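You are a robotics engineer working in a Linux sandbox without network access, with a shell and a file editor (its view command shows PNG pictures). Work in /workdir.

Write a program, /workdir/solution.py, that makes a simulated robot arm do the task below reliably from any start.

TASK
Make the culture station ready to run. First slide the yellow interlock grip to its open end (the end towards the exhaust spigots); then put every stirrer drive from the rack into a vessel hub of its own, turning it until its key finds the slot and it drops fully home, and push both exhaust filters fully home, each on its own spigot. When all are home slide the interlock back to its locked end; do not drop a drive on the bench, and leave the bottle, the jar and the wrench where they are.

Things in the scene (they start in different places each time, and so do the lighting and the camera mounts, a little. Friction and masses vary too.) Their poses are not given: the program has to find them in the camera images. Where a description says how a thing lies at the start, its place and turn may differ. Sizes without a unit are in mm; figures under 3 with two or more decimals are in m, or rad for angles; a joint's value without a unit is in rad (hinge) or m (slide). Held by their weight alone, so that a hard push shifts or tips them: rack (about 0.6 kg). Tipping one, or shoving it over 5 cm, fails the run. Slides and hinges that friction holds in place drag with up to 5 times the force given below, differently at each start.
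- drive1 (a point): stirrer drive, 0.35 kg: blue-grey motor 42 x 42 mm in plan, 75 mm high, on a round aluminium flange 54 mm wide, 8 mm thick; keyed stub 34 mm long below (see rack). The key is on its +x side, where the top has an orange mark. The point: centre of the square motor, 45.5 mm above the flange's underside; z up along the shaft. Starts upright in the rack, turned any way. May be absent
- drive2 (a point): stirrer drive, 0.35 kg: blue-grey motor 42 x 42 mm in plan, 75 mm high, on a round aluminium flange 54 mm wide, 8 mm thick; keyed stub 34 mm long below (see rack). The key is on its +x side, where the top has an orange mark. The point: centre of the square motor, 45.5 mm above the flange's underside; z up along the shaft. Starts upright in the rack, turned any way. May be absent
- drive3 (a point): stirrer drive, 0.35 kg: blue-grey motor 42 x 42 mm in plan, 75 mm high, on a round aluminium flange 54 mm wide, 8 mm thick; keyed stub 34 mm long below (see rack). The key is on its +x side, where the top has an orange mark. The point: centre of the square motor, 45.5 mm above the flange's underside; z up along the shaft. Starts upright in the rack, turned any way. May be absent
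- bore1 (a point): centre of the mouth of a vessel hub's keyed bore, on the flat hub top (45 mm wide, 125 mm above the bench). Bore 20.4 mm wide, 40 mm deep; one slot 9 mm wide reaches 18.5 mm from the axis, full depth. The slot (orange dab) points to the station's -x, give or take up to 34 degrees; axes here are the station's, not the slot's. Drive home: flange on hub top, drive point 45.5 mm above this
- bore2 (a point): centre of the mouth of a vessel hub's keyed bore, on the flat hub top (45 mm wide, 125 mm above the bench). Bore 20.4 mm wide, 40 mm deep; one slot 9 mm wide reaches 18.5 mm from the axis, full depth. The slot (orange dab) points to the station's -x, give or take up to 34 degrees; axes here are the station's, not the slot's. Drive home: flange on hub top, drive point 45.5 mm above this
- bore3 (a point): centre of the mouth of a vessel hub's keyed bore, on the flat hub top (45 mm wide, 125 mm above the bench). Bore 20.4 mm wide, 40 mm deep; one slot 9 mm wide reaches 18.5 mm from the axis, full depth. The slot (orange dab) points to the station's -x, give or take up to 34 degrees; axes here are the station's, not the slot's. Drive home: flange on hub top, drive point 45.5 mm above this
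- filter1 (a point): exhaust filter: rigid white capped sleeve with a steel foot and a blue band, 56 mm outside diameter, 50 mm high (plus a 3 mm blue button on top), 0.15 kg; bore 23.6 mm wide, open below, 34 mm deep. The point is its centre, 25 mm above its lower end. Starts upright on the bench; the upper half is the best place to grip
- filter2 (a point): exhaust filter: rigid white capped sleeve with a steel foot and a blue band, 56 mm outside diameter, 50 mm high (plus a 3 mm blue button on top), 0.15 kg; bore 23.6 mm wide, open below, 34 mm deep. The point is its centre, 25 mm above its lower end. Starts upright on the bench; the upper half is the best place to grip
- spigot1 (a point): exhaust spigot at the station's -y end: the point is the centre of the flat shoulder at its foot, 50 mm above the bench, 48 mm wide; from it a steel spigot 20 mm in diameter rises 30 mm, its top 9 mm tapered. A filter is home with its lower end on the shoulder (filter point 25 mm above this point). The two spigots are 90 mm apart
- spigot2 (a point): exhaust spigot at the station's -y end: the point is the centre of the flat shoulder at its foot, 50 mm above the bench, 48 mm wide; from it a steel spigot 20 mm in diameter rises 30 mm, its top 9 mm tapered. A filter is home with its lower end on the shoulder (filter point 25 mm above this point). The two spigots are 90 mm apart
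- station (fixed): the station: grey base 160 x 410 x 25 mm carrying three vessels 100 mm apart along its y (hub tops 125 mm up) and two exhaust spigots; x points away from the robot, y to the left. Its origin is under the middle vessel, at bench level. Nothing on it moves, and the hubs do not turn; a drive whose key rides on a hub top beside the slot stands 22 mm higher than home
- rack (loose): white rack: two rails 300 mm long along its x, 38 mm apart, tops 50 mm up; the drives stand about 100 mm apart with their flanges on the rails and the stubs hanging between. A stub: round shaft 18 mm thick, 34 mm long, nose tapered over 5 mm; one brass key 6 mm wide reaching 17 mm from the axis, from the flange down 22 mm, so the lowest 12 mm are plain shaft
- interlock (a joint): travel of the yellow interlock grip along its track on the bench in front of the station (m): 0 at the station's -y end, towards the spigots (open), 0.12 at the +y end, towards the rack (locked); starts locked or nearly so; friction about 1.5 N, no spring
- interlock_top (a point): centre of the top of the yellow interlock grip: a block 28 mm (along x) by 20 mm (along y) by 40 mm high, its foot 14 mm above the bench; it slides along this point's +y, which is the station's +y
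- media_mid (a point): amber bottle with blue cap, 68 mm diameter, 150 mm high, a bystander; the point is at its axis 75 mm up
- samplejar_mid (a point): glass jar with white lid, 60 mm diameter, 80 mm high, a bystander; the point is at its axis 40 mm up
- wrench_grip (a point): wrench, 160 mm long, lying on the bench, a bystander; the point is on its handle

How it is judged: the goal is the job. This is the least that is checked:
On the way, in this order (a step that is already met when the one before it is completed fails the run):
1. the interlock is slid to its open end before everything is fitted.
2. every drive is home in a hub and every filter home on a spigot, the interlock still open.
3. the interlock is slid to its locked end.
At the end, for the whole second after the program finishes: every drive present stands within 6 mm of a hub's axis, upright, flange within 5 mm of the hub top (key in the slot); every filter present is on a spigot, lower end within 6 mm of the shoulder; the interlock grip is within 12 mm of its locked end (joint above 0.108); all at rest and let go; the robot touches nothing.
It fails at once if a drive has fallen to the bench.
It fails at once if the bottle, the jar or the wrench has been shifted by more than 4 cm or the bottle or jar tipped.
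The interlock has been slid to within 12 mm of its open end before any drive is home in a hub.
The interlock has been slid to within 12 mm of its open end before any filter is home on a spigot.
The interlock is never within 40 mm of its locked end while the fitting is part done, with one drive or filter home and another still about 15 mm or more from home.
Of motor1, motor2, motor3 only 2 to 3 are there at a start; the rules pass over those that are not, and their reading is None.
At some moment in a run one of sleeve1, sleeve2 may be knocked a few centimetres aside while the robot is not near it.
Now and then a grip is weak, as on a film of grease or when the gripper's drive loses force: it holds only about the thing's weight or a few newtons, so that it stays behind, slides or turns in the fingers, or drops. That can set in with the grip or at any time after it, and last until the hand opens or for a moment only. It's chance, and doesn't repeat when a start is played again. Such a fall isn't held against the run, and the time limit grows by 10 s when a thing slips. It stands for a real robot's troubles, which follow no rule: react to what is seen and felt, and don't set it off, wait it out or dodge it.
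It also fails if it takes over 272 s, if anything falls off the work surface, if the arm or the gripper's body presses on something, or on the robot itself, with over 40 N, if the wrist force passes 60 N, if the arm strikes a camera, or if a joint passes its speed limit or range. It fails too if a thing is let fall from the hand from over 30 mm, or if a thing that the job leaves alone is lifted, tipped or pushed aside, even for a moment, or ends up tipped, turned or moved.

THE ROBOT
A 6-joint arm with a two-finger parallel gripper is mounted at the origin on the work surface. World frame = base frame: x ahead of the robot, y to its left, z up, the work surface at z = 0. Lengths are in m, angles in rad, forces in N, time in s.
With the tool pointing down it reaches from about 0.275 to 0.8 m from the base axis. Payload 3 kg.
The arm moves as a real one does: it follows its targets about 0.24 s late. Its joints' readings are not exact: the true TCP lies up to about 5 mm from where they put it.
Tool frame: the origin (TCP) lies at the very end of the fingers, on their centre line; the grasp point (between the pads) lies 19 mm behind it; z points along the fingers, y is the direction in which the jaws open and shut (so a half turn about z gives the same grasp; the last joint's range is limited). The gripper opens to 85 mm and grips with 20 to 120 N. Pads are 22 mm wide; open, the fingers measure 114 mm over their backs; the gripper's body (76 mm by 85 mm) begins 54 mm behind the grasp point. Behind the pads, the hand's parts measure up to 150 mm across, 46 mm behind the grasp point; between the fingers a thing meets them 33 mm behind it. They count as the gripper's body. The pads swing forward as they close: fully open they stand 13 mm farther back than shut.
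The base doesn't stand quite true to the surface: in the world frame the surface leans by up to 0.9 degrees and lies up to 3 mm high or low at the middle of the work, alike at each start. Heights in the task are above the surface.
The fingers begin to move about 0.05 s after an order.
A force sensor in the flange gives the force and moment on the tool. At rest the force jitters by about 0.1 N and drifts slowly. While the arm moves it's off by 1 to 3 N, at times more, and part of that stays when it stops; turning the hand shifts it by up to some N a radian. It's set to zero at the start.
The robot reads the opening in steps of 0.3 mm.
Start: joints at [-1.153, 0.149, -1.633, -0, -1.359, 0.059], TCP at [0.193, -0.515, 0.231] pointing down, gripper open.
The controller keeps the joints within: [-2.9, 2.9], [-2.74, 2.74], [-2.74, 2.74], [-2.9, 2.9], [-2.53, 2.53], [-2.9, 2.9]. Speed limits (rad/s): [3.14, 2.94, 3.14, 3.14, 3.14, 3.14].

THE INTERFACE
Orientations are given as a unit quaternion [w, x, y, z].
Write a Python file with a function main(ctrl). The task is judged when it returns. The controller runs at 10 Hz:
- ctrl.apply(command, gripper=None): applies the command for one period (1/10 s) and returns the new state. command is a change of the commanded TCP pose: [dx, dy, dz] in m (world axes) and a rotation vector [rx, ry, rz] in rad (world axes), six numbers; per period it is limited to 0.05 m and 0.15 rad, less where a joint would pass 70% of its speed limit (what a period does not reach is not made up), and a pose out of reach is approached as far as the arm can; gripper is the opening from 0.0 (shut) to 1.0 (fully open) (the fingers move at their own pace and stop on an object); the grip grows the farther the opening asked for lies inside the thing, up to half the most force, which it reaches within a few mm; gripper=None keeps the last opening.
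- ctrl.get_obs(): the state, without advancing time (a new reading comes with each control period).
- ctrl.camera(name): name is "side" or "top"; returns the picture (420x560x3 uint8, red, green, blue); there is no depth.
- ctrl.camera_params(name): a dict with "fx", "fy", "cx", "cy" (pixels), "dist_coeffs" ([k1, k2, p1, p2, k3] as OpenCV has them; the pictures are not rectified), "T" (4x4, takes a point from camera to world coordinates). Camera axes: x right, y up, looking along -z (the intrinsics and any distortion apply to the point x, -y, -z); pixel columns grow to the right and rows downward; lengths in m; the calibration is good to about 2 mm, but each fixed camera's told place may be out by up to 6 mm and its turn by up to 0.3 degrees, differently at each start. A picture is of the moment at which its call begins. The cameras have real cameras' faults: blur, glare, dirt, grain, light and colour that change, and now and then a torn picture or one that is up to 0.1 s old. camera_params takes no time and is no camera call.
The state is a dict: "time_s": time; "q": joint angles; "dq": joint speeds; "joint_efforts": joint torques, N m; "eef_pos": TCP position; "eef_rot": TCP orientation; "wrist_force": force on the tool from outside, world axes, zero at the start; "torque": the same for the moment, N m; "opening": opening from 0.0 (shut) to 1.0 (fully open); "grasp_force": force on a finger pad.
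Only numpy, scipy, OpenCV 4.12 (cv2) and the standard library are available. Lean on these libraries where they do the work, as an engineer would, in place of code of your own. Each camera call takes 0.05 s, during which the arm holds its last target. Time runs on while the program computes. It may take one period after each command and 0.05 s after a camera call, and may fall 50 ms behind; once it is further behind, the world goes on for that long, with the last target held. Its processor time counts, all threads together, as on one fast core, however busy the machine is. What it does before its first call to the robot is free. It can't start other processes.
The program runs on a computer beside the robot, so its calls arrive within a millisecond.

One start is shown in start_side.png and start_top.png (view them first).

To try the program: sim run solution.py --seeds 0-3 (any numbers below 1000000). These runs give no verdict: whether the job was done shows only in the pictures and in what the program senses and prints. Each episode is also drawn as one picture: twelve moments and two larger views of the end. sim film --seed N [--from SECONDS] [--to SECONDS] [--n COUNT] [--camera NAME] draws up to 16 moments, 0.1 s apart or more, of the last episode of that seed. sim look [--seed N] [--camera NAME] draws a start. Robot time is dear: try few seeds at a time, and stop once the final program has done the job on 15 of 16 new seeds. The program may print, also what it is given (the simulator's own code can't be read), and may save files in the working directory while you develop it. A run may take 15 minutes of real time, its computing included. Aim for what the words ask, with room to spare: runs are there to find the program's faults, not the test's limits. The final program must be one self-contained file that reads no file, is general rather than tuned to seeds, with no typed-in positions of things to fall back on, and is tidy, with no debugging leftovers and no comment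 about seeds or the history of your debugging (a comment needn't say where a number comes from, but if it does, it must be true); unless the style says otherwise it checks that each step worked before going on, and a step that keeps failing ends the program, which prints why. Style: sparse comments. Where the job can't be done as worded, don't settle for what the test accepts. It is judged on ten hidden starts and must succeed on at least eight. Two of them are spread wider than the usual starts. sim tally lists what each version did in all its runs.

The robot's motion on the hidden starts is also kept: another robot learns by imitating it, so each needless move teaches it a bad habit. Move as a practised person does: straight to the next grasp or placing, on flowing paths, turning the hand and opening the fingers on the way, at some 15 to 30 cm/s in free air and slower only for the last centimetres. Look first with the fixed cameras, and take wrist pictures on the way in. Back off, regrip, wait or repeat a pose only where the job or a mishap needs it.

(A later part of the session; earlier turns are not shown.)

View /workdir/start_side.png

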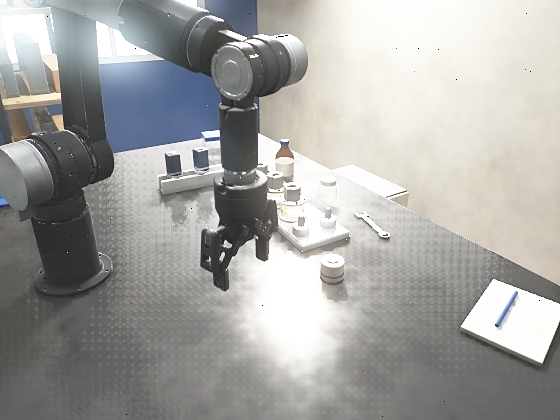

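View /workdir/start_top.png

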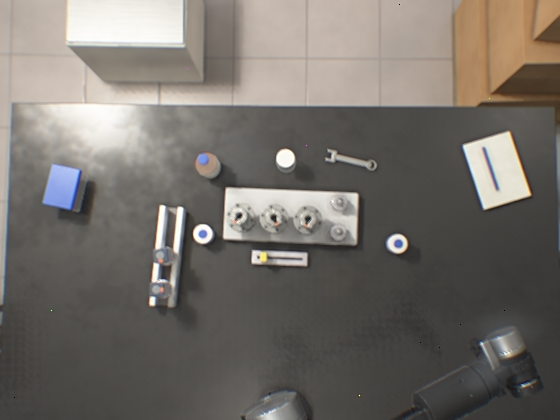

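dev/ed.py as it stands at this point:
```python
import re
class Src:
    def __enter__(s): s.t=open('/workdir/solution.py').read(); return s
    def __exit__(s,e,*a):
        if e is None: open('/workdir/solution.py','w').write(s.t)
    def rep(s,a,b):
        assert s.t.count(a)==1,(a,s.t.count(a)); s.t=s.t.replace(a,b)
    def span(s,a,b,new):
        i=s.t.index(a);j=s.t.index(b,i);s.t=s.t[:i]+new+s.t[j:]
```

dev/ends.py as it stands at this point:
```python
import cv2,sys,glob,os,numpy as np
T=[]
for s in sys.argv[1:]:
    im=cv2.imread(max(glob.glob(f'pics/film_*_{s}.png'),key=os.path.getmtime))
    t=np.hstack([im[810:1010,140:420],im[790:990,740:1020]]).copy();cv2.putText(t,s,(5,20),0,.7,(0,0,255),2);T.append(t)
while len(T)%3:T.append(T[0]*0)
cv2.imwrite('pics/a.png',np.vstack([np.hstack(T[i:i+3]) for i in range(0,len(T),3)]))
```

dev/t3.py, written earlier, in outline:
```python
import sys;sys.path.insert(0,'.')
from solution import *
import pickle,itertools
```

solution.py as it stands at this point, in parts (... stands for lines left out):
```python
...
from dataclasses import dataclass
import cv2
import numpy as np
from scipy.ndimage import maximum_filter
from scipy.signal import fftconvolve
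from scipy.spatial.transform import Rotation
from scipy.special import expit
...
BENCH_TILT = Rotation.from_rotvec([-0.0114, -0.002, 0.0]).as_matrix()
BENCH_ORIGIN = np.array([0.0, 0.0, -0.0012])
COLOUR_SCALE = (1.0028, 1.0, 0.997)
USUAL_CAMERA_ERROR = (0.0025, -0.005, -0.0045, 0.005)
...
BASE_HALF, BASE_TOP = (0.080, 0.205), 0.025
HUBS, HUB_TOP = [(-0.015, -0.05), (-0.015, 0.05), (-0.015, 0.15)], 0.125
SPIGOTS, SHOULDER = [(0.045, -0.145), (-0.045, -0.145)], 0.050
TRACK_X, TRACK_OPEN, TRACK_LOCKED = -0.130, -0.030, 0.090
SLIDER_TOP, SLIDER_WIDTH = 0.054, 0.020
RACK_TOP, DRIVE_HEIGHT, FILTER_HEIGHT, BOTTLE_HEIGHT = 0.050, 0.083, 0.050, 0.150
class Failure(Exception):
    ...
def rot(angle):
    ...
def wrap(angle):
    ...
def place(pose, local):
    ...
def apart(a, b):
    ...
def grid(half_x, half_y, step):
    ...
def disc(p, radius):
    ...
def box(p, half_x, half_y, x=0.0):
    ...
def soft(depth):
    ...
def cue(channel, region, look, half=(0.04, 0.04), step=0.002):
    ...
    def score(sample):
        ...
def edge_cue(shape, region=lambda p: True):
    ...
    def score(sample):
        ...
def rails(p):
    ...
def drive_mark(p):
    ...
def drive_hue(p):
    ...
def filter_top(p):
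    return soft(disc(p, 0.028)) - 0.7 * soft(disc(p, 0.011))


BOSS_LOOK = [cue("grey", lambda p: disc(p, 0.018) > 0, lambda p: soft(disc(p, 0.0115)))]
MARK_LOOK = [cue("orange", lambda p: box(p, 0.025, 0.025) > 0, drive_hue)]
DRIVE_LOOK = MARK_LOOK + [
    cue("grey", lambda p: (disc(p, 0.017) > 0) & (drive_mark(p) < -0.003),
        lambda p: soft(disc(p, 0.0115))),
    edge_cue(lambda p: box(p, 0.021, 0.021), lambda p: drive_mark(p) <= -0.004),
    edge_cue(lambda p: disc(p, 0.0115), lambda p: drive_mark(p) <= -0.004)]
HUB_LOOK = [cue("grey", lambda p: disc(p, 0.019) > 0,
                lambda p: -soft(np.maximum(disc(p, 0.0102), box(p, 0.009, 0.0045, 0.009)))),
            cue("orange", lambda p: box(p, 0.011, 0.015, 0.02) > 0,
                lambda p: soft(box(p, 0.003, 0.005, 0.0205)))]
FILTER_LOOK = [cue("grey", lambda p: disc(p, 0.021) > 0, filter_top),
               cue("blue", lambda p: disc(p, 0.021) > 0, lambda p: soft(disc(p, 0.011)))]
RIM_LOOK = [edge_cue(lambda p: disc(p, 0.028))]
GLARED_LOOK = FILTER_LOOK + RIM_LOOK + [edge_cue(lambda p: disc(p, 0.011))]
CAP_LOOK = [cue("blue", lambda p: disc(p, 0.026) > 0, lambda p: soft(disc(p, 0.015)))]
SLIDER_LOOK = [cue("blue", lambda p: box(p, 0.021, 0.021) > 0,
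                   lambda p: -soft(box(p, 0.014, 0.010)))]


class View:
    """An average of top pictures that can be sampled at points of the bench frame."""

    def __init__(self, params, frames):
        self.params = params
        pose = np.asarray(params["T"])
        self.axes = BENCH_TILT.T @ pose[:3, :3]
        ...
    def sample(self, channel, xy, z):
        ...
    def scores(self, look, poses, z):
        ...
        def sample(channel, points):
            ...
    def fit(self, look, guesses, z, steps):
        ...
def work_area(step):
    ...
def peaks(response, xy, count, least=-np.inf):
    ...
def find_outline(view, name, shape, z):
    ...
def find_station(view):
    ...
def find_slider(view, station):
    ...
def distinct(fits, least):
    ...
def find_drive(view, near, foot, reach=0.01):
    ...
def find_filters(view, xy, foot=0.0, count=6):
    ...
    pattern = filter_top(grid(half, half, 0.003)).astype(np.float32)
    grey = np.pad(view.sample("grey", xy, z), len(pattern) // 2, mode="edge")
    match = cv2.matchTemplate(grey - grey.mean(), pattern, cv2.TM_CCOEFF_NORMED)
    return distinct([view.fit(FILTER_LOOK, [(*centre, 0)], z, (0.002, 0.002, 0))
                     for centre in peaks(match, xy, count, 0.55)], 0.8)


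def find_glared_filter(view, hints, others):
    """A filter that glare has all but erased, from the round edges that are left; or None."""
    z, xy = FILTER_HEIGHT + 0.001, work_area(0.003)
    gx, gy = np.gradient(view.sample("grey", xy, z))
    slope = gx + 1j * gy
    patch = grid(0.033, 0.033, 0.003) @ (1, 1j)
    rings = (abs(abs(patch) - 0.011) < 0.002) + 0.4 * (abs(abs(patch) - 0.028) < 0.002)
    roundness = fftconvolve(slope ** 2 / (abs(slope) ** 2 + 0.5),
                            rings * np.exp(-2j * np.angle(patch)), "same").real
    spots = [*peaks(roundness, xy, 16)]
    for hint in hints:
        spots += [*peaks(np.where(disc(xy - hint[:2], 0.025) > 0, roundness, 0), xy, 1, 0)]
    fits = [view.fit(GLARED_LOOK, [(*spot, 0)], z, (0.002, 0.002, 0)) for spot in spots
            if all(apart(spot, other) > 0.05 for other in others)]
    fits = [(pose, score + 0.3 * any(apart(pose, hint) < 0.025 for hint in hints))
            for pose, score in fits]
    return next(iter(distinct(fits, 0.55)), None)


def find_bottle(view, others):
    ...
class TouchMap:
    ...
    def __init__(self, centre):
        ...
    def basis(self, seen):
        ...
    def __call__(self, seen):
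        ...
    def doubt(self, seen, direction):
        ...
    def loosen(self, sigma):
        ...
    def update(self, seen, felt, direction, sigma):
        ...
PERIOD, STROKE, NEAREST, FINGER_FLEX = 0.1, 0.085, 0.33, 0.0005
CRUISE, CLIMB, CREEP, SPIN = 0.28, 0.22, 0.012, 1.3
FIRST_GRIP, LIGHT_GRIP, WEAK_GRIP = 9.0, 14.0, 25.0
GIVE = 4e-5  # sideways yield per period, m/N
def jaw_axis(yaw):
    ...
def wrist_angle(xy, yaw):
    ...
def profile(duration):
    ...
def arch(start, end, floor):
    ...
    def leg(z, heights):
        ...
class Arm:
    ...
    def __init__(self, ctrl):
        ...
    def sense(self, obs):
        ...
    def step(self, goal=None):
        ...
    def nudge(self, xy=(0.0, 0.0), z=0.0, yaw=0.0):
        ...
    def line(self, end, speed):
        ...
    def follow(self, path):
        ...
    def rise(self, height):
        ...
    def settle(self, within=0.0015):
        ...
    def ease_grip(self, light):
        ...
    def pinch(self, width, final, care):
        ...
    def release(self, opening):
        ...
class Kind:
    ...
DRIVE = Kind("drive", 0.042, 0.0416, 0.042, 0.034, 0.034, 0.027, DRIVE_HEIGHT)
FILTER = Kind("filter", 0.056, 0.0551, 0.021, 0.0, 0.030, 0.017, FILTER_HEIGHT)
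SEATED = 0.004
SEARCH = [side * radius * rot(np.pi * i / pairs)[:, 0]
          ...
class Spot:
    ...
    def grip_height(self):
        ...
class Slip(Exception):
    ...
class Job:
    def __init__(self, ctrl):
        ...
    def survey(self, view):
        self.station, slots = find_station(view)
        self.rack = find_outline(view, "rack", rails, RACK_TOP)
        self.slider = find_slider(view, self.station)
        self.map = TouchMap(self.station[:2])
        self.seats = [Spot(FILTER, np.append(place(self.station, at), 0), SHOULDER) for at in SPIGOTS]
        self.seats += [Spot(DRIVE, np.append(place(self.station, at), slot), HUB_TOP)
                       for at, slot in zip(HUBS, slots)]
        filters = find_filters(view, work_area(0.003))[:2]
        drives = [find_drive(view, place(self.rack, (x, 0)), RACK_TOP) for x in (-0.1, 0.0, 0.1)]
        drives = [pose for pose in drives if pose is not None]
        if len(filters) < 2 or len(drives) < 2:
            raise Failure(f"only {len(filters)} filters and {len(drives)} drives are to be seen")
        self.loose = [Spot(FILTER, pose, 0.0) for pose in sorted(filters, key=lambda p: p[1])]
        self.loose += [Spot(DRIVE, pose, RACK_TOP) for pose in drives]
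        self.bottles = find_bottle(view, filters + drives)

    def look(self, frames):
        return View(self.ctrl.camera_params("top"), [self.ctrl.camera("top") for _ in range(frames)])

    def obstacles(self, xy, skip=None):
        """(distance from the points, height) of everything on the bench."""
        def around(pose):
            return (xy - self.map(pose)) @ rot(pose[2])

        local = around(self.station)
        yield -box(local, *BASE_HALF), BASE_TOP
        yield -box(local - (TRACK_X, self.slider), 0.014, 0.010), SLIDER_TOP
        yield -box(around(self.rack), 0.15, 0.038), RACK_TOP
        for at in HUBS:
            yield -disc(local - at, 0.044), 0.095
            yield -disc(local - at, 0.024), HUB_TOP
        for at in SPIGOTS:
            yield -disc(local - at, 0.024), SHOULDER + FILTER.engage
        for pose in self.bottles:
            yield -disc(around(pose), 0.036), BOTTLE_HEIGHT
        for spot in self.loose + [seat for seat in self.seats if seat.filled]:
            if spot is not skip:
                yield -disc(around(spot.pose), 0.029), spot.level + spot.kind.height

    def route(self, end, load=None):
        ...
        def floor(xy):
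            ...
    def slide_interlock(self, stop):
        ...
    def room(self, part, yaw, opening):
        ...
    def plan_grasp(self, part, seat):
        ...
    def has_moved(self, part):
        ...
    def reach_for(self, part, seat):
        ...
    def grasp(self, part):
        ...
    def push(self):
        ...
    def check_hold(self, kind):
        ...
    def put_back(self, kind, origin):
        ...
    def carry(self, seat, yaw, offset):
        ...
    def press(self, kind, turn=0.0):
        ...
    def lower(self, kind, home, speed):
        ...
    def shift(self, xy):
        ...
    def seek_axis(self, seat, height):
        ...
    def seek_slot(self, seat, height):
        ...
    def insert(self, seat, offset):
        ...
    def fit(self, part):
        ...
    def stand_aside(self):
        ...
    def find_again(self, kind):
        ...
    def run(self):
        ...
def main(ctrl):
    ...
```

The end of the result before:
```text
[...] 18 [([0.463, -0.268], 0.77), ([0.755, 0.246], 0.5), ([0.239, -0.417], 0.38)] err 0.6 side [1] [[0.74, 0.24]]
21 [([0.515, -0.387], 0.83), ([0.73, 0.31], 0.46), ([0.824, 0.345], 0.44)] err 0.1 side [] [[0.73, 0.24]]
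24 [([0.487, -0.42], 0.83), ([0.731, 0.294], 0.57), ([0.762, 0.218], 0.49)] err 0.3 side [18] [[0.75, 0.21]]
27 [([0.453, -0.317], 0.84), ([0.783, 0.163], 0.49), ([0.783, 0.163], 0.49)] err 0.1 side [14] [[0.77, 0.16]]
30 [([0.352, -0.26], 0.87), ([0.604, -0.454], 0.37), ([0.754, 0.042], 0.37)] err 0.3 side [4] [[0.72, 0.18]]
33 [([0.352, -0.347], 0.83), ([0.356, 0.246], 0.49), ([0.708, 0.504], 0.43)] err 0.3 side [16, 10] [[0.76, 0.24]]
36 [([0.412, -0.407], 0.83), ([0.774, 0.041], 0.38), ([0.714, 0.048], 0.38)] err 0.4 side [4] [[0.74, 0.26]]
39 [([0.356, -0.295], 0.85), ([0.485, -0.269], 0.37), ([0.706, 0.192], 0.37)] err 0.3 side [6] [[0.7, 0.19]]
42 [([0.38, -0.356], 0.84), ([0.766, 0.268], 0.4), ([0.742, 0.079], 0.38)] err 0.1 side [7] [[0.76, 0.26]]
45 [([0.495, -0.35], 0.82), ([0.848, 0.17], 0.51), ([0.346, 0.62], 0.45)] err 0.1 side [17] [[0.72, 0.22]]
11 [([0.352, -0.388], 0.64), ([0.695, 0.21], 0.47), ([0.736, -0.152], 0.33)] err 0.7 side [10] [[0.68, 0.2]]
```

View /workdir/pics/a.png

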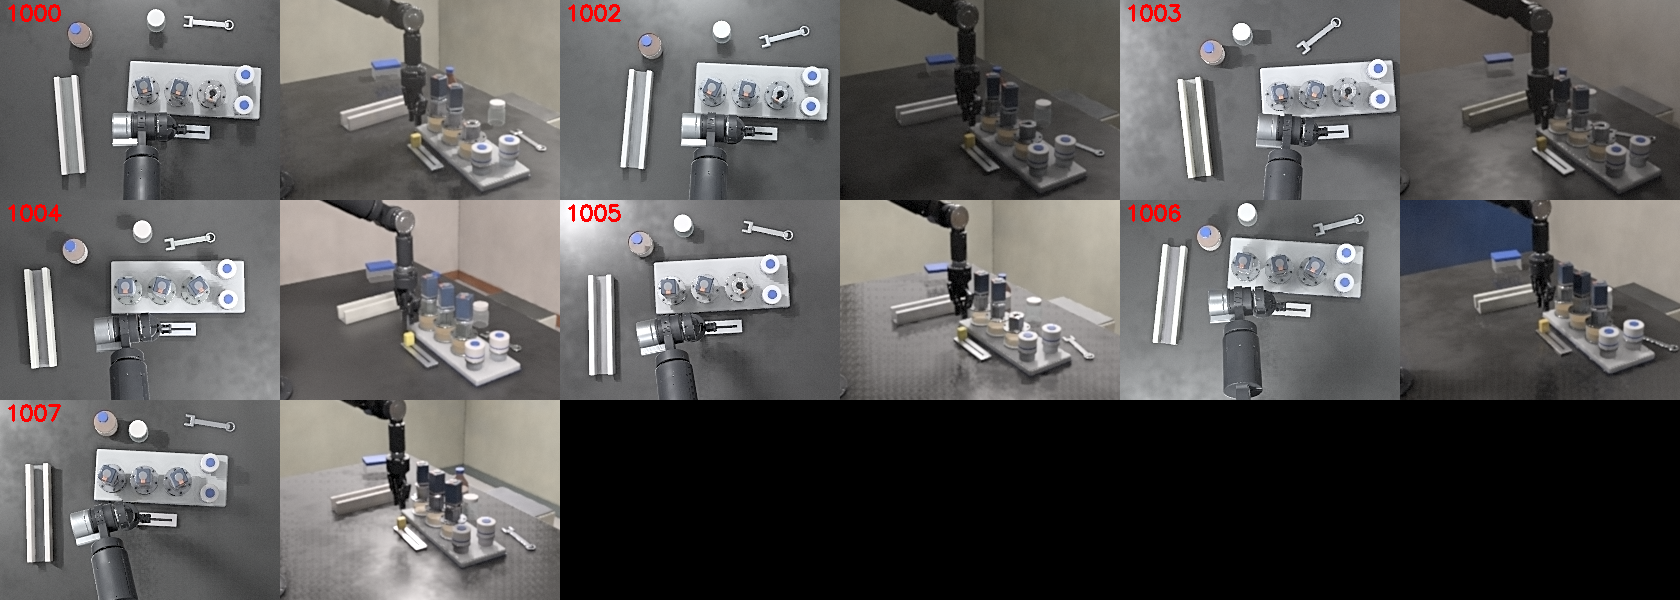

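```bash
cd /workdir; cat > dev/e.py <<'E'
from ed import Src
with Src() as s:
    s.rep("distinct(fits, 0.55)), None)","distinct(fits, 0.6)), None)")
    s.rep("next(iter(distinct(fits, 0.6)), None)","distinct(fits, 0.6)")
    s.rep('def find_glared_filter(view, hints, others):\n    """A filter that glare has all but erased, from the round edges that are left; or None."""','def find_glared_filters(view, hints, others):\n    """Filters that glare has all but erased, from their round edges and the side camera\'s hints."""')
    s.rep("RIM_LOOK = [edge_cue(lambda p: disc(p, 0.028))]\nGLARED_LOOK = FILTER_LOOK + RIM_LOOK + [edge_cue(lambda p: disc(p, 0.011))]","GLARED_LOOK = FILTER_LOOK + [edge_cue(lambda p: disc(p, 0.028)), edge_cue(lambda p: disc(p, 0.011))]")
    s.rep("        if len(filters) < 2 or len(drives) < 2:",'''        if len(filters) < 2:
            hints = find_filters(self.look(2, "side"), work_area(0.003))
            others = filters + drives + [seat.pose for seat in self.seats]
            filters = (filters + find_glared_filters(view, hints, others))[:2]
        if len(filters) < 2 or len(drives) < 2:''')
    s.span("    def look(self","    def obstacles",'''    def look(self, frames, name="top"):
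        return View(self.ctrl.camera_params(name), [self.ctrl.camera(name) for _ in range(frames)])

''')
    s.rep("An average of top pictures","An average of pictures")
E
python3 dev/e.py; md5sum solution.py; r(){ sim run solution.py --seeds $1 | grep -vE "printed:|drawn" | sed 's/peaks (.*): //'; }; r 1001; r 2000-2007; python3 dev/ends.py 1001 $(seq 2000 2007)
```

View /workdir/pics/a.png

```text
7b64145827aab6f32d545f6d591c303e  solution.py
seed 1001: ran (64.13 s, 0.33 s of it while the program computed)
  {'wrist_N': 29.98, 'joint_speed': 0.32}
    The station is ready to run.
1 run
seed 2000: ran (60.7 s, 0.15 s of it while the program computed)
  {'wrist_N': 18.1, 'joint_speed': 0.48}
    The station is ready to run.
seed 2001: ran (63.44 s, 0.14 s of it while the program computed)
  {'wrist_N': 16.53, 'joint_speed': 0.46}
    The station is ready to run.
seed 2002: ran (60.4 s, 0.1 s of it while the program computed)
  {'wrist_N': 19.2, 'joint_speed': 0.48}
    The station is ready to run.
seed 2003: ran (62.15 s, 0.15 s of it while the program computed)
  {'wrist_N': 15.92, 'joint_speed': 0.47}
    The station is ready to run.
seed 2004: ran (57.84 s, 0.24 s of it while the program computed)
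  {'wrist_N': 26.32, 'joint_speed': 0.47}
    The drive stopped 5 mm high: feeling for the slot.
    The station is ready to run.
seed 2005: ran (51.32 s, 0.27 s of it while the program computed)
  {'wrist_N': 19.44, 'joint_speed': 0.5}
    The station is ready to run.
seed 2006: ran (61.28 s, 0.18 s of it while the program computed)
  {'wrist_N': 20.52, 'joint_speed': 0.46}
    The station is ready to run.
seed 2007: ran (52.28 s, 0.18 s of it while the program computed)
  {'wrist_N': 18.19, 'joint_speed': 0.5}
    The station is ready to run.
8 run
```

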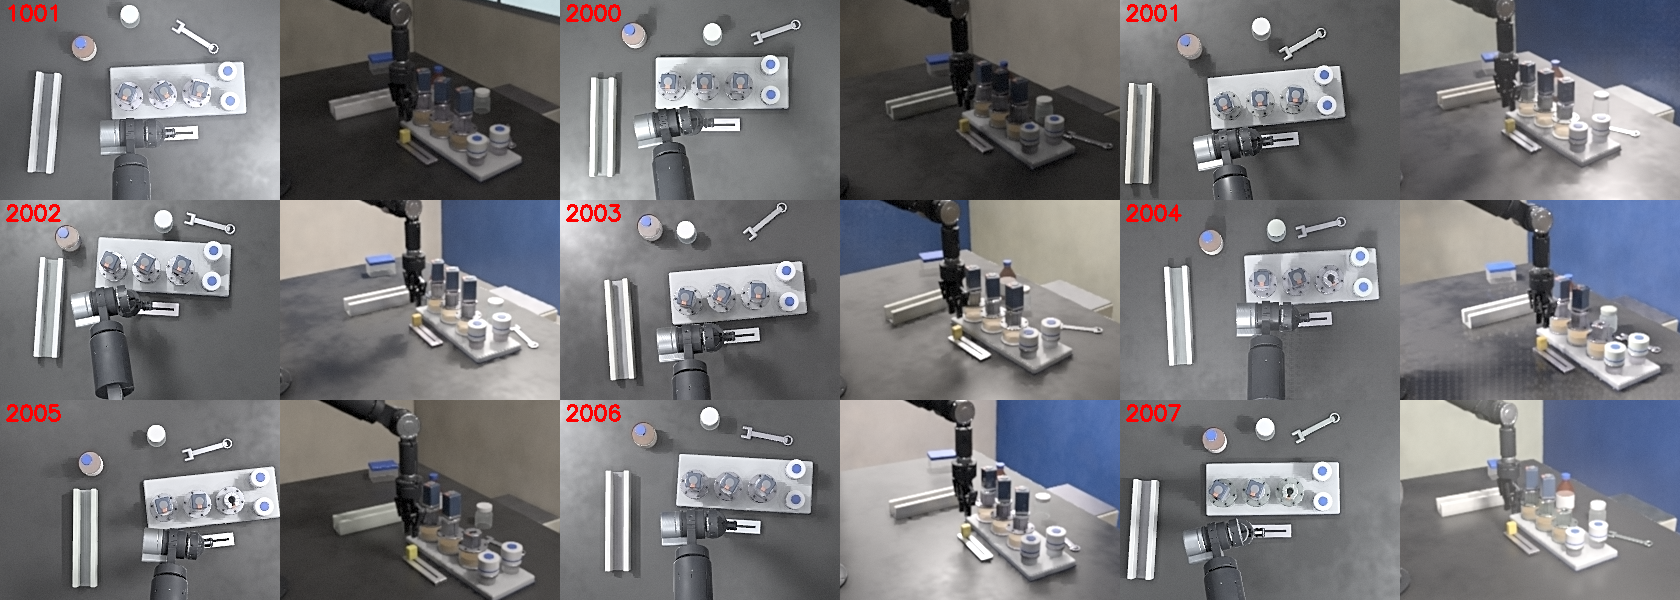

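```bash
cd /workdir; sim run solution.py --seeds 2008-2015 | grep -vE "printed:|drawn" | sed 's/peaks (.*): //'; python3 dev/ends.py $(seq 2008 2015); md5sum solution.py; sim tally | tail -8; sed -n '1,/^# -* motion/p' solution.py
```

View /workdir/pics/a.png

```text
seed 2008: ran (62.23 s, 0.18 s of it while the program computed)
  {'wrist_N': 21.15, 'joint_speed': 0.51}
    The station is ready to run.
seed 2009: ran (60.43 s, 0.23 s of it while the program computed)
  {'wrist_N': 14.61, 'joint_speed': 0.46}
    The station is ready to run.
seed 2010: ran (51.62 s, 0.22 s of it while the program computed)
  {'wrist_N': 19.0, 'joint_speed': 0.5}
    The station is ready to run.
seed 2011: ran (53.48 s, 0.23 s of it while the program computed)
  {'wrist_N': 21.12, 'joint_speed': 0.53}
    The station is ready to run.
seed 2012: ran (52.39 s, 0.19 s of it while the program computed)
  {'wrist_N': 17.75, 'joint_speed': 0.52}
    The station is ready to run.
seed 2013: ran (67.21 s, 0.21 s of it while the program computed)
  {'wrist_N': 15.92, 'joint_speed': 0.49}
    The grip on the drive is weak: gripping again.
    The station is ready to run.
seed 2014: ran (51.8 s, 0.15 s of it while the program computed)
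  {'wrist_N': 16.03, 'joint_speed': 0.49}
    The station is ready to run.
seed 2015: ran (70.77 s, 0.27 s of it while the program computed)
  {'wrist_N': 26.6, 'joint_speed': 0.53}
    The drive stopped 7 mm high: feeling for the slot.
    The station is ready to run.
8 run
7b64145827aab6f32d545f6d591c303e  solution.py
version 13, dev/trial.py: 1 runs, on seeds 39; peak wrist force 20 N, highest fall 8 mm, largest shift of a thing to be left alone 6 mm
version 14, dev/trial.py: 1 runs, on seeds 40; peak wrist force 60 N, highest fall 4 mm, largest shift of a thing to be left alone 1 mm
version 15, dev/trial.py: 1 runs, on seeds 32; peak wrist force 24 N, highest fall 0 mm, largest shift of a thing to be left alone 0 mm
version 16, dev/trial.py: 1 runs, on seeds 40; peak wrist force 60 N, highest fall 0 mm, largest shift of a thing to be left alone 3 mm
version 17, dev/trial.py: 1 runs, on seeds 41; peak wrist force 37 N, highest fall 16 mm, largest shift of a thing to be left alone 0 mm
version 18, dev/trial.py: 1 runs, on seeds 40; peak wrist force 38 N, highest fall 0 mm, largest shift of a thing to be left alone 3 mm
version 19, solution.py: 8 runs, on seeds 1000-1007; peak wrist force 32 N, highest fall 0 mm, largest shift of a thing to be left alone 3 mm
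version 20, solution.py as it stands: 17 runs, on seeds 1001,2000-2015; peak wrist force 30 N, highest fall 0 mm, largest shift of a thing to be left alone 2 mm
"""Fits the stirrer drives and exhaust filters to the culture station.

The top camera finds the parts; touch corrects its offset from the arm and guides each fit.
Poses are (x, y, yaw) or (x, y, z, yaw) in the bench frame, whose z is height above the bench.
"""
from dataclasses import dataclass

import cv2
import numpy as np
from scipy.ndimage import maximum_filter
from scipy.signal import fftconvolve
from scipy.spatial.transform import Rotation
from scipy.special import expit

cv2.setNumThreads(1)

# Installation, as measured: the bench plane, the top lens's colour fringing, and the mean
# shift, turn and scale between the top camera and the arm.
BENCH_TILT = Rotation.from_rotvec([-0.0114, -0.002, 0.0]).as_matrix()
BENCH_ORIGIN = np.array([0.0, 0.0, -0.0012])
COLOUR_SCALE = (1.0028, 1.0, 0.997)
USUAL_CAMERA_ERROR = (0.0025, -0.005, -0.0045, 0.005)

# Station layout, from the centre of its base.
BASE_HALF, BASE_TOP = (0.080, 0.205), 0.025
HUBS, HUB_TOP = [(-0.015, -0.05), (-0.015, 0.05), (-0.015, 0.15)], 0.125
SPIGOTS, SHOULDER = [(0.045, -0.145), (-0.045, -0.145)], 0.050
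TRACK_X, TRACK_OPEN, TRACK_LOCKED = -0.130, -0.030, 0.090
SLIDER_TOP, SLIDER_WIDTH = 0.054, 0.020
RACK_TOP, DRIVE_HEIGHT, FILTER_HEIGHT, BOTTLE_HEIGHT = 0.050, 0.083, 0.050, 0.150


class Failure(Exception):
    """A step that cannot be completed."""


def rot(angle):
    c, s = np.cos(angle), np.sin(angle)
    return np.array([[c, -s], [s, c]])


def wrap(angle):
    return (angle + np.pi) % (2 * np.pi) - np.pi


def place(pose, local):
    return pose[:2] + rot(pose[2]) @ local


def apart(a, b):
    return np.linalg.norm(a[:2] - b[:2])


def grid(half_x, half_y, step):
    axes = [step * np.arange(-round(h / step), round(h / step) + 1) for h in (half_x, half_y)]
    return np.stack(np.meshgrid(*axes, indexing="ij"), -1)


# ---------------------------------------------------------------- vision

def disc(p, radius):
    return radius - np.linalg.norm(p, axis=-1)


def box(p, half_x, half_y, x=0.0):
    return np.minimum(half_x - abs(p[..., 0] - x), half_y - abs(p[..., 1]))


def soft(depth):
    return expit(depth / 0.0013)


def cue(channel, region, look, half=(0.04, 0.04), step=0.002):
    """A scorer of poses: the correlation of one channel with a flat pattern."""
    points = grid(*half, step).reshape(-1, 2)
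    points = points[region(points)]
    expected = look(points) - look(points).mean()
    expected /= np.linalg.norm(expected)

    def score(sample):
        seen = sample(channel, points)
        seen -= seen.mean(axis=1, keepdims=True)
        return seen @ expected / (np.linalg.norm(seen, axis=1) + 0.3)
    return score


def edge_cue(shape, region=lambda p: True):
    """A scorer of poses: how well edges run along an outline, whatever their contrast."""
    step = 0.0015
    xy = grid(0.03, 0.03, step)
    on = (abs(shape(xy)) < step / 2) & region(xy)
    points, normals = xy[on], np.stack(np.gradient(shape(xy)), -1)[on]

    def score(sample):
        across, along = ((sample("grey", points + d) - sample("grey", points - d)) ** 2
                         for d in (normals, normals @ rot(np.pi / 2)))
        faint = 0.3 * np.median(across + along, axis=1, keepdims=True) + 1
        return np.mean(across / (across + 8 * along + faint), axis=1)
    return score


def rails(p):
    return box(abs(p) - (0, 0.028), 0.15, 0.009)


def drive_mark(p):
    return box(p, 0.005, 0.006, 0.0155)


def drive_hue(p):
    return np.maximum(soft(drive_mark(p)), 0.3 * soft(np.maximum(disc(p, 0.0115),
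                                                                 -box(p, 0.021, 0.021))))


def filter_top(p):
    return soft(disc(p, 0.028)) - 0.7 * soft(disc(p, 0.011))


BOSS_LOOK = [cue("grey", lambda p: disc(p, 0.018) > 0, lambda p: soft(disc(p, 0.0115)))]
MARK_LOOK = [cue("orange", lambda p: box(p, 0.025, 0.025) > 0, drive_hue)]
DRIVE_LOOK = MARK_LOOK + [
    cue("grey", lambda p: (disc(p, 0.017) > 0) & (drive_mark(p) < -0.003),
        lambda p: soft(disc(p, 0.0115))),
    edge_cue(lambda p: box(p, 0.021, 0.021), lambda p: drive_mark(p) <= -0.004),
    edge_cue(lambda p: disc(p, 0.0115), lambda p: drive_mark(p) <= -0.004)]
HUB_LOOK = [cue("grey", lambda p: disc(p, 0.019) > 0,
                lambda p: -soft(np.maximum(disc(p, 0.0102), box(p, 0.009, 0.0045, 0.009)))),
            cue("orange", lambda p: box(p, 0.011, 0.015, 0.02) > 0,
                lambda p: soft(box(p, 0.003, 0.005, 0.0205)))]
FILTER_LOOK = [cue("grey", lambda p: disc(p, 0.021) > 0, filter_top),
               cue("blue", lambda p: disc(p, 0.021) > 0, lambda p: soft(disc(p, 0.011)))]
GLARED_LOOK = FILTER_LOOK + [edge_cue(lambda p: disc(p, 0.028)), edge_cue(lambda p: disc(p, 0.011))]
CAP_LOOK = [cue("blue", lambda p: disc(p, 0.026) > 0, lambda p: soft(disc(p, 0.015)))]
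SLIDER_LOOK = [cue("blue", lambda p: box(p, 0.021, 0.021) > 0,
                   lambda p: -soft(box(p, 0.014, 0.010)))]


class View:
    """An average of pictures that can be sampled at points of the bench frame."""

    def __init__(self, params, frames):
        self.params = params
        pose = np.asarray(params["T"])
        self.axes = BENCH_TILT.T @ pose[:3, :3]
        self.eye = BENCH_TILT.T @ (pose[:3, 3] - BENCH_ORIGIN)
        image = np.mean(frames, axis=0, dtype=np.float32)
        h, w = image.shape[:2]
        r, g, b = (cv2.warpAffine(plane, cv2.getRotationMatrix2D((w / 2, h / 2), 0, 1 / scale),
                                  (w, h), flags=cv2.INTER_CUBIC, borderMode=cv2.BORDER_REPLICATE)
                   for plane, scale in zip(cv2.split(image), COLOUR_SCALE))
        planes = {"grey": (r + g + b) / 3, "orange": r - (g + b) / 2, "blue": b - (r + g) / 2}
        self.planes = {name: cv2.GaussianBlur(p, (0, 0), 0.6) for name, p in planes.items()}

    def sample(self, channel, xy, z):
        p = self.params
        cam = (xy - self.eye[:2]) @ self.axes[:2] + (z - self.eye[2]) * self.axes[2]
        x, y = -cam[..., 0] / cam[..., 2], cam[..., 1] / cam[..., 2]
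        k1, k2, p1, p2, k3 = p["dist_coeffs"]
        r2 = x * x + y * y
        gain = 1 + r2 * (k1 + r2 * (k2 + r2 * k3)) + 2 * (p1 * y + p2 * x)
        u = p["fx"] * (x * gain + p2 * r2) + p["cx"]
        v = p["fy"] * (y * gain + p1 * r2) + p["cy"]
        return cv2.remap(self.planes[channel], u.astype(np.float32), v.astype(np.float32),
                         cv2.INTER_CUBIC, borderMode=cv2.BORDER_REPLICATE)

    def scores(self, look, poses, z):
        """The mean of a pattern's cues at each pose."""
        turns = rot(poses[:, 2]).T

        def sample(channel, points):
            return self.sample(channel, points @ turns + poses[:, None, :2], z)
        return np.mean([score(sample) for score in look], axis=0)

    def fit(self, look, guesses, z, steps):
        """Climbs from the best guess; a zero step holds that coordinate. Returns (pose, score)."""
        guesses = np.array(guesses, float)
        pose = guesses[self.scores(look, guesses, z).argmax()]
        moves = np.vstack([np.zeros(3), np.diag(steps), -np.diag(steps)])
        scale = 1.0
        for _ in range(40):
            scores = self.scores(look, pose + scale * moves, z)
            pose = pose + scale * moves[scores.argmax()]
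            if scores.max() <= scores[0] + 1e-6:
                scale /= 2
                if scale < 0.05:
                    break
        return pose, scores.max()


def work_area(step):
    return grid(0.36, 0.66, step) + (0.5, 0.0)


def peaks(response, xy, count, least=-np.inf):
    tops = (response == maximum_filter(response, 7)) & (response > least)
    return xy[tops][np.argsort(-response[tops])[:count]]


def find_outline(view, name, shape, z):
    """Pose of a bright flat shape, given by its depth function, from the run of its edges."""
    step = 0.006
    xy = work_area(step)
    slopes = np.gradient(cv2.GaussianBlur(view.sample("grey", xy, z), (0, 0), 0.9))
    strength = np.hypot(*slopes)
    window = grid(0.21, 0.23, step)
    border = [(n // 2,) for n in window.shape[:2]]
    slopes = [np.pad(s / (strength + 4 * np.median(strength) + 1e-3), border) for s in slopes]
    found = []
    for yaw in np.radians(np.arange(-42, 43, 3)):
        edges = np.gradient(expit(shape(window @ rot(yaw)) / 0.003).astype(np.float32))
        match = sum(cv2.matchTemplate(s, e, cv2.TM_CCORR) for s, e in zip(slopes, edges))
        found.append((match.max(), *xy.reshape(-1, 2)[match.argmax()], yaw))
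    look = [cue("grey", lambda p: abs(shape(p)) < 0.007, lambda p: soft(shape(p)),
                (0.16, 0.215), 0.003)]
    pose, score = view.fit(look, [max(found)[1:]], z, (0.002, 0.002, 0.01))
    if score < 0.25:
        raise Failure(f"the {name} is not to be seen")
    return pose


def find_station(view):
    """The station's pose and its slots' directions; the bores fix the place, unlike shadowed edges."""
    base = find_outline(view, "station", lambda p: box(p, *BASE_HALF), BASE_TOP)
    turns = base[2] + np.pi + np.linspace(-0.7, 0.7, 15)
    fits = [view.fit(HUB_LOOK, [(*place(base, hub), t) for t in turns], HUB_TOP,
                     (0.001, 0.001, 0.05)) for hub in HUBS]
    shifts = [pose[:2] - place(base, hub) for (pose, _), hub in zip(fits, HUBS)]
    base[:2] += np.average(shifts, axis=0, weights=[(1.1 - score) ** -2 for _, score in fits])
    return base, [pose[2] for pose, _ in fits]


def find_slider(view, station):
    """The interlock grip's place along the locked half of its track."""
    along = np.arange(TRACK_LOCKED - 0.05, TRACK_LOCKED + 0.004, 0.0005)
    poses = np.array([(*place(station, (TRACK_X, y)), station[2]) for y in along])
    return along[view.scores(SLIDER_LOOK, poses, SLIDER_TOP - 0.01).argmax()]


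def distinct(fits, least):
    kept = []
    for pose, score in sorted(fits, key=lambda fit: -fit[1]):
        if score > least and all(apart(pose, k) > 0.04 for k in kept):
            kept.append(pose)
    return kept


def find_drive(view, near, foot, reach=0.01):
    """Pose of the upright drive near a point, with the key's yaw, or None."""
    z = foot + DRIVE_HEIGHT + 0.001
    xy = grid(reach, reach, 0.002) + near
    centred = view.scores(BOSS_LOOK, np.pad(xy.reshape(-1, 2), ((0, 0), (0, 1))), z)
    turns = np.linspace(-np.pi, np.pi, 36, endpoint=False)
    pose, _ = max((view.fit(DRIVE_LOOK, [(*centre, t) for t in turns], z, (0.001, 0.001, 0.06))
                   for centre in peaks(centred.reshape(xy.shape[:2]), xy, 3)), key=lambda f: f[1])
    return pose if view.scores(MARK_LOOK, pose[None], z)[0] > 0.5 else None


def find_filters(view, xy, foot=0.0, count=6):
    """Poses of the upright filters in a 3 mm grid of points, best first."""
    z = foot + FILTER_HEIGHT + 0.002
    half = 0.033 if foot < BASE_TOP else 0.018  # the outline does not show on the pale station
    pattern = filter_top(grid(half, half, 0.003)).astype(np.float32)
    grey = np.pad(view.sample("grey", xy, z), len(pattern) // 2, mode="edge")
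    match = cv2.matchTemplate(grey - grey.mean(), pattern, cv2.TM_CCOEFF_NORMED)
    return distinct([view.fit(FILTER_LOOK, [(*centre, 0)], z, (0.002, 0.002, 0))
                     for centre in peaks(match, xy, count, 0.55)], 0.8)


def find_glared_filters(view, hints, others):
    """Filters that glare has all but erased, from their round edges and the side camera's hints."""
    z, xy = FILTER_HEIGHT + 0.001, work_area(0.003)
    gx, gy = np.gradient(view.sample("grey", xy, z))
    slope = gx + 1j * gy
    patch = grid(0.033, 0.033, 0.003) @ (1, 1j)
    rings = (abs(abs(patch) - 0.011) < 0.002) + 0.4 * (abs(abs(patch) - 0.028) < 0.002)
    roundness = fftconvolve(slope ** 2 / (abs(slope) ** 2 + 0.5),
                            rings * np.exp(-2j * np.angle(patch)), "same").real
    spots = [*peaks(roundness, xy, 16)]
    for hint in hints:
        spots += [*peaks(np.where(disc(xy - hint[:2], 0.025) > 0, roundness, 0), xy, 1, 0)]
    fits = [view.fit(GLARED_LOOK, [(*spot, 0)], z, (0.002, 0.002, 0)) for spot in spots
            if all(apart(spot, other) > 0.05 for other in others)]
    fits = [(pose, score + 0.3 * any(apart(pose, hint) < 0.025 for hint in hints))
            for pose, score in fits]
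    return distinct(fits, 0.6)


def find_bottle(view, others):
    """Whatever looks like the bottle's cap and is not one of the other things."""
    xy = work_area(0.006)
    blue = view.sample("blue", xy, BOTTLE_HEIGHT)
    spots = cv2.GaussianBlur(blue, (0, 0), 1.5) - cv2.GaussianBlur(blue, (0, 0), 3.0)
    return distinct([view.fit(CAP_LOOK, [(*spot, 0)], BOTTLE_HEIGHT, (0.003, 0.003, 0))
                     for spot in peaks(spots, xy, 8)
                     if all(apart(spot, other) > 0.05 for other in others)], 0.8)


class TouchMap:
    """Kalman estimate of the shift, turn and scale from where things are seen to where they are felt."""

    def __init__(self, centre):
        self.centre = centre
        self.state = np.array(USUAL_CAMERA_ERROR)
        self.cov = np.diag([0.006, 0.007, 0.003, 0.002]) ** 2

    def basis(self, seen):
        x, y = seen[:2] - self.centre
        return np.array([[1, 0, -y, x], [0, 1, x, y]])

    def __call__(self, seen):
        return seen[:2] + self.basis(seen) @ self.state

    def doubt(self, seen, direction):
        row = direction @ self.basis(seen)
        return np.sqrt(row @ self.cov @ row)

    def loosen(self, sigma):
        self.cov[:2, :2] += sigma ** 2 * np.eye(2)

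    def update(self, seen, felt, direction, sigma):
        row = direction @ self.basis(seen)
        variance = row @ self.cov @ row + sigma ** 2
        error = direction @ (felt[:2] - self(seen))
        if error ** 2 < 16 * variance:
            gain = self.cov @ row / variance
            self.state += gain * error
            self.cov -= np.outer(gain, row @ self.cov)


# ---------------------------------------------------------------- motion
```

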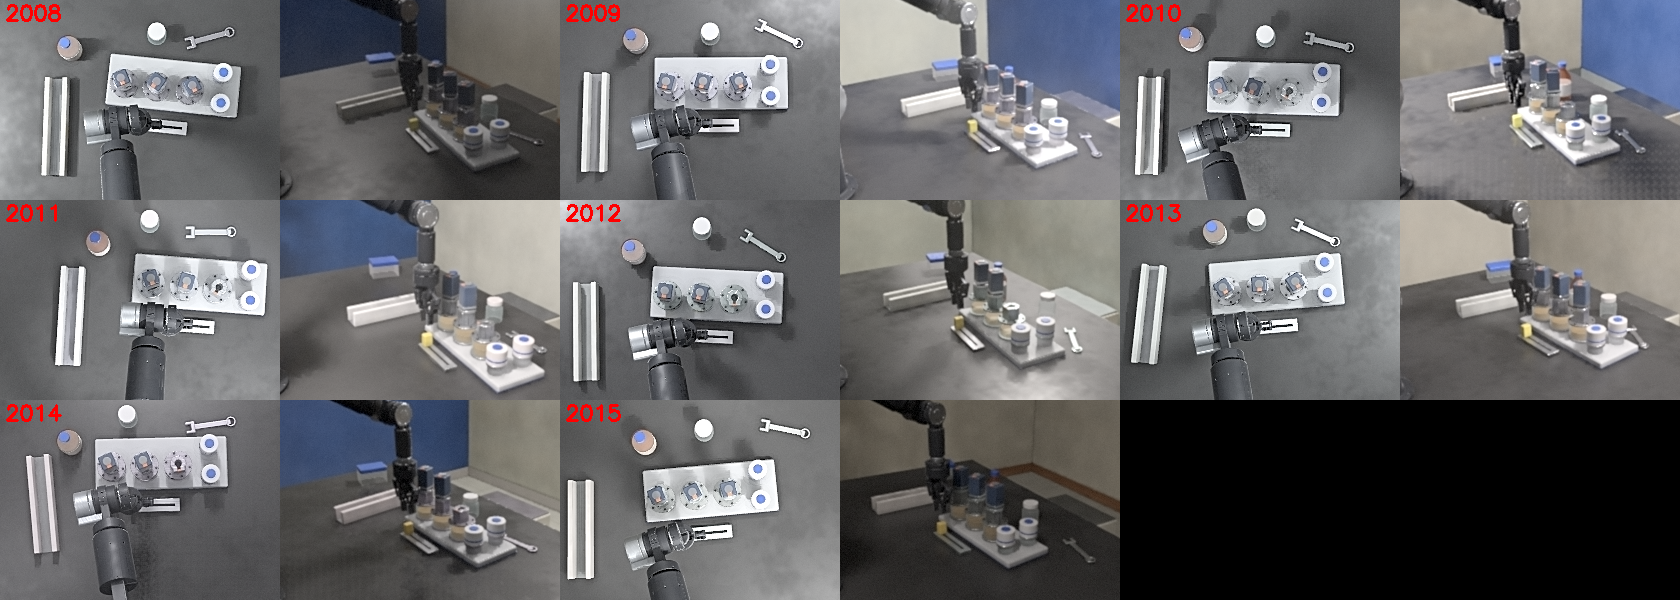

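```bash
cd /workdir; cat > dev/t6.py <<'E'
from t3 import *
C=ld('data/cam39.pkl');A=[c[2] for c in C[1:9]];B=[c[2] for c in C[-8:]]
for f in(A,B):
    v=View(C[0]['top'],f);print(find_outline(v,'rack',rails,.05).round(4),[b.round(4) for b in find_bottle(v,[]) if b[0]>.66 and b[1]>0])
a,b=np.mean(A,0),np.mean(B,0);d=(b*a.mean()/b.mean()-a)*2+128
cv2.imwrite('pics/a.png',cv2.resize(d[120:340,110:450],None,fx=3,fy=3).clip(0,255).astype('u1'))
E
python3 dev/t6.py; sim tally | cut -c1-190 | head -13
```

View /workdir/pics/a.png

```text
[0.4564 0.3452 0.073 ] [array([0.7019, 0.1854, 0.    ])]
[0.4556 0.3431 0.0953] [array([0.7019, 0.1856, 0.    ])]
versions 1-8: 68 runs
version 9, dev/trial.py: 4 runs, on seeds 12-15; peak wrist force 44 N, highest fall 546 mm, largest shift of a thing to be left alone 72 mm
version 10, dev/trial.py: 4 runs, on seeds 16-19; peak wrist force 36 N, highest fall 116 mm, largest shift of a thing to be left alone 0 mm
version 11, dev/trial.py: 16 runs, on seeds 20-35; peak wrist force 59 N, highest fall 10 mm, largest shift of a thing to be left alone 8 mm
version 12, dev/trial.py: 1 runs, on seeds 38; peak wrist force 47 N, highest fall 0 mm, largest shift of a thing to be left alone 0 mm
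version 13, dev/trial.py: 1 runs, on seeds 39; peak wrist force 20 N, highest fall 8 mm, largest shift of a thing to be left alone 6 mm
version 14, dev/trial.py: 1 runs, on seeds 40; peak wrist force 60 N, highest fall 4 mm, largest shift of a thing to be left alone 1 mm
version 15, dev/trial.py: 1 runs, on seeds 32; peak wrist force 24 N, highest fall 0 mm, largest shift of a thing to be left alone 0 mm
version 16, dev/trial.py: 1 runs, on seeds 40; peak wrist force 60 N, highest fall 0 mm, largest shift of a thing to be left alone 3 mm
version 17, dev/trial.py: 1 runs, on seeds 41; peak wrist force 37 N, highest fall 16 mm, largest shift of a thing to be left alone 0 mm
version 18, dev/trial.py: 1 runs, on seeds 40; peak wrist force 38 N, highest fall 0 mm, largest shift of a thing to be left alone 3 mm
version 19, solution.py: 8 runs, on seeds 1000-1007; peak wrist force 32 N, highest fall 0 mm, largest shift of a thing to be left alone 3 mm
version 20, solution.py as it stands: 17 runs, on seeds 1001,2000-2015; peak wrist force 30 N, highest fall 0 mm, largest shift of a thing to be left alone 2 mm
```

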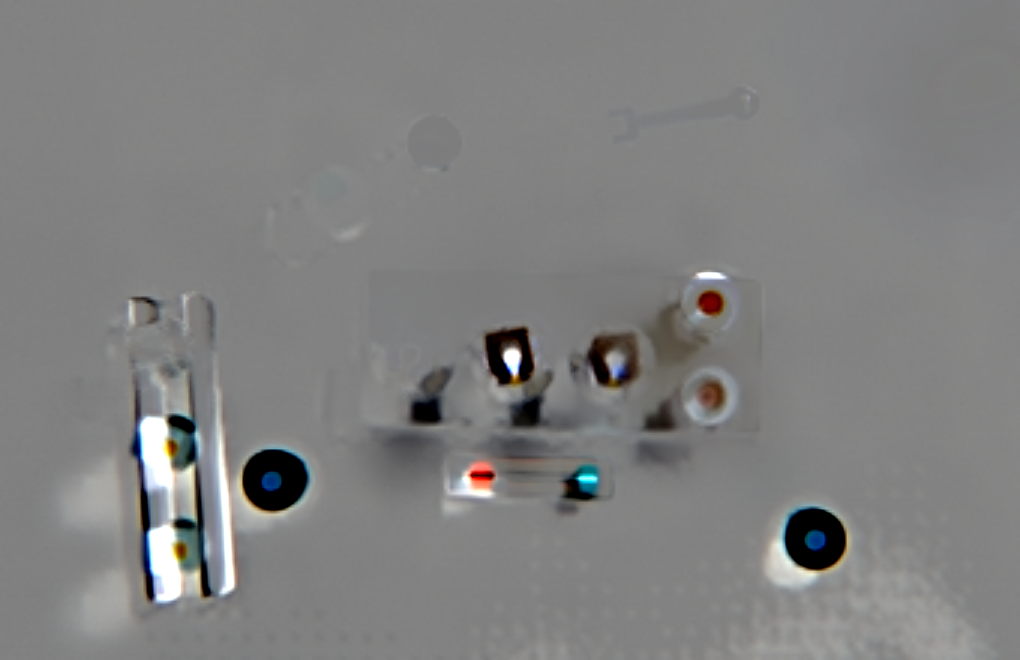

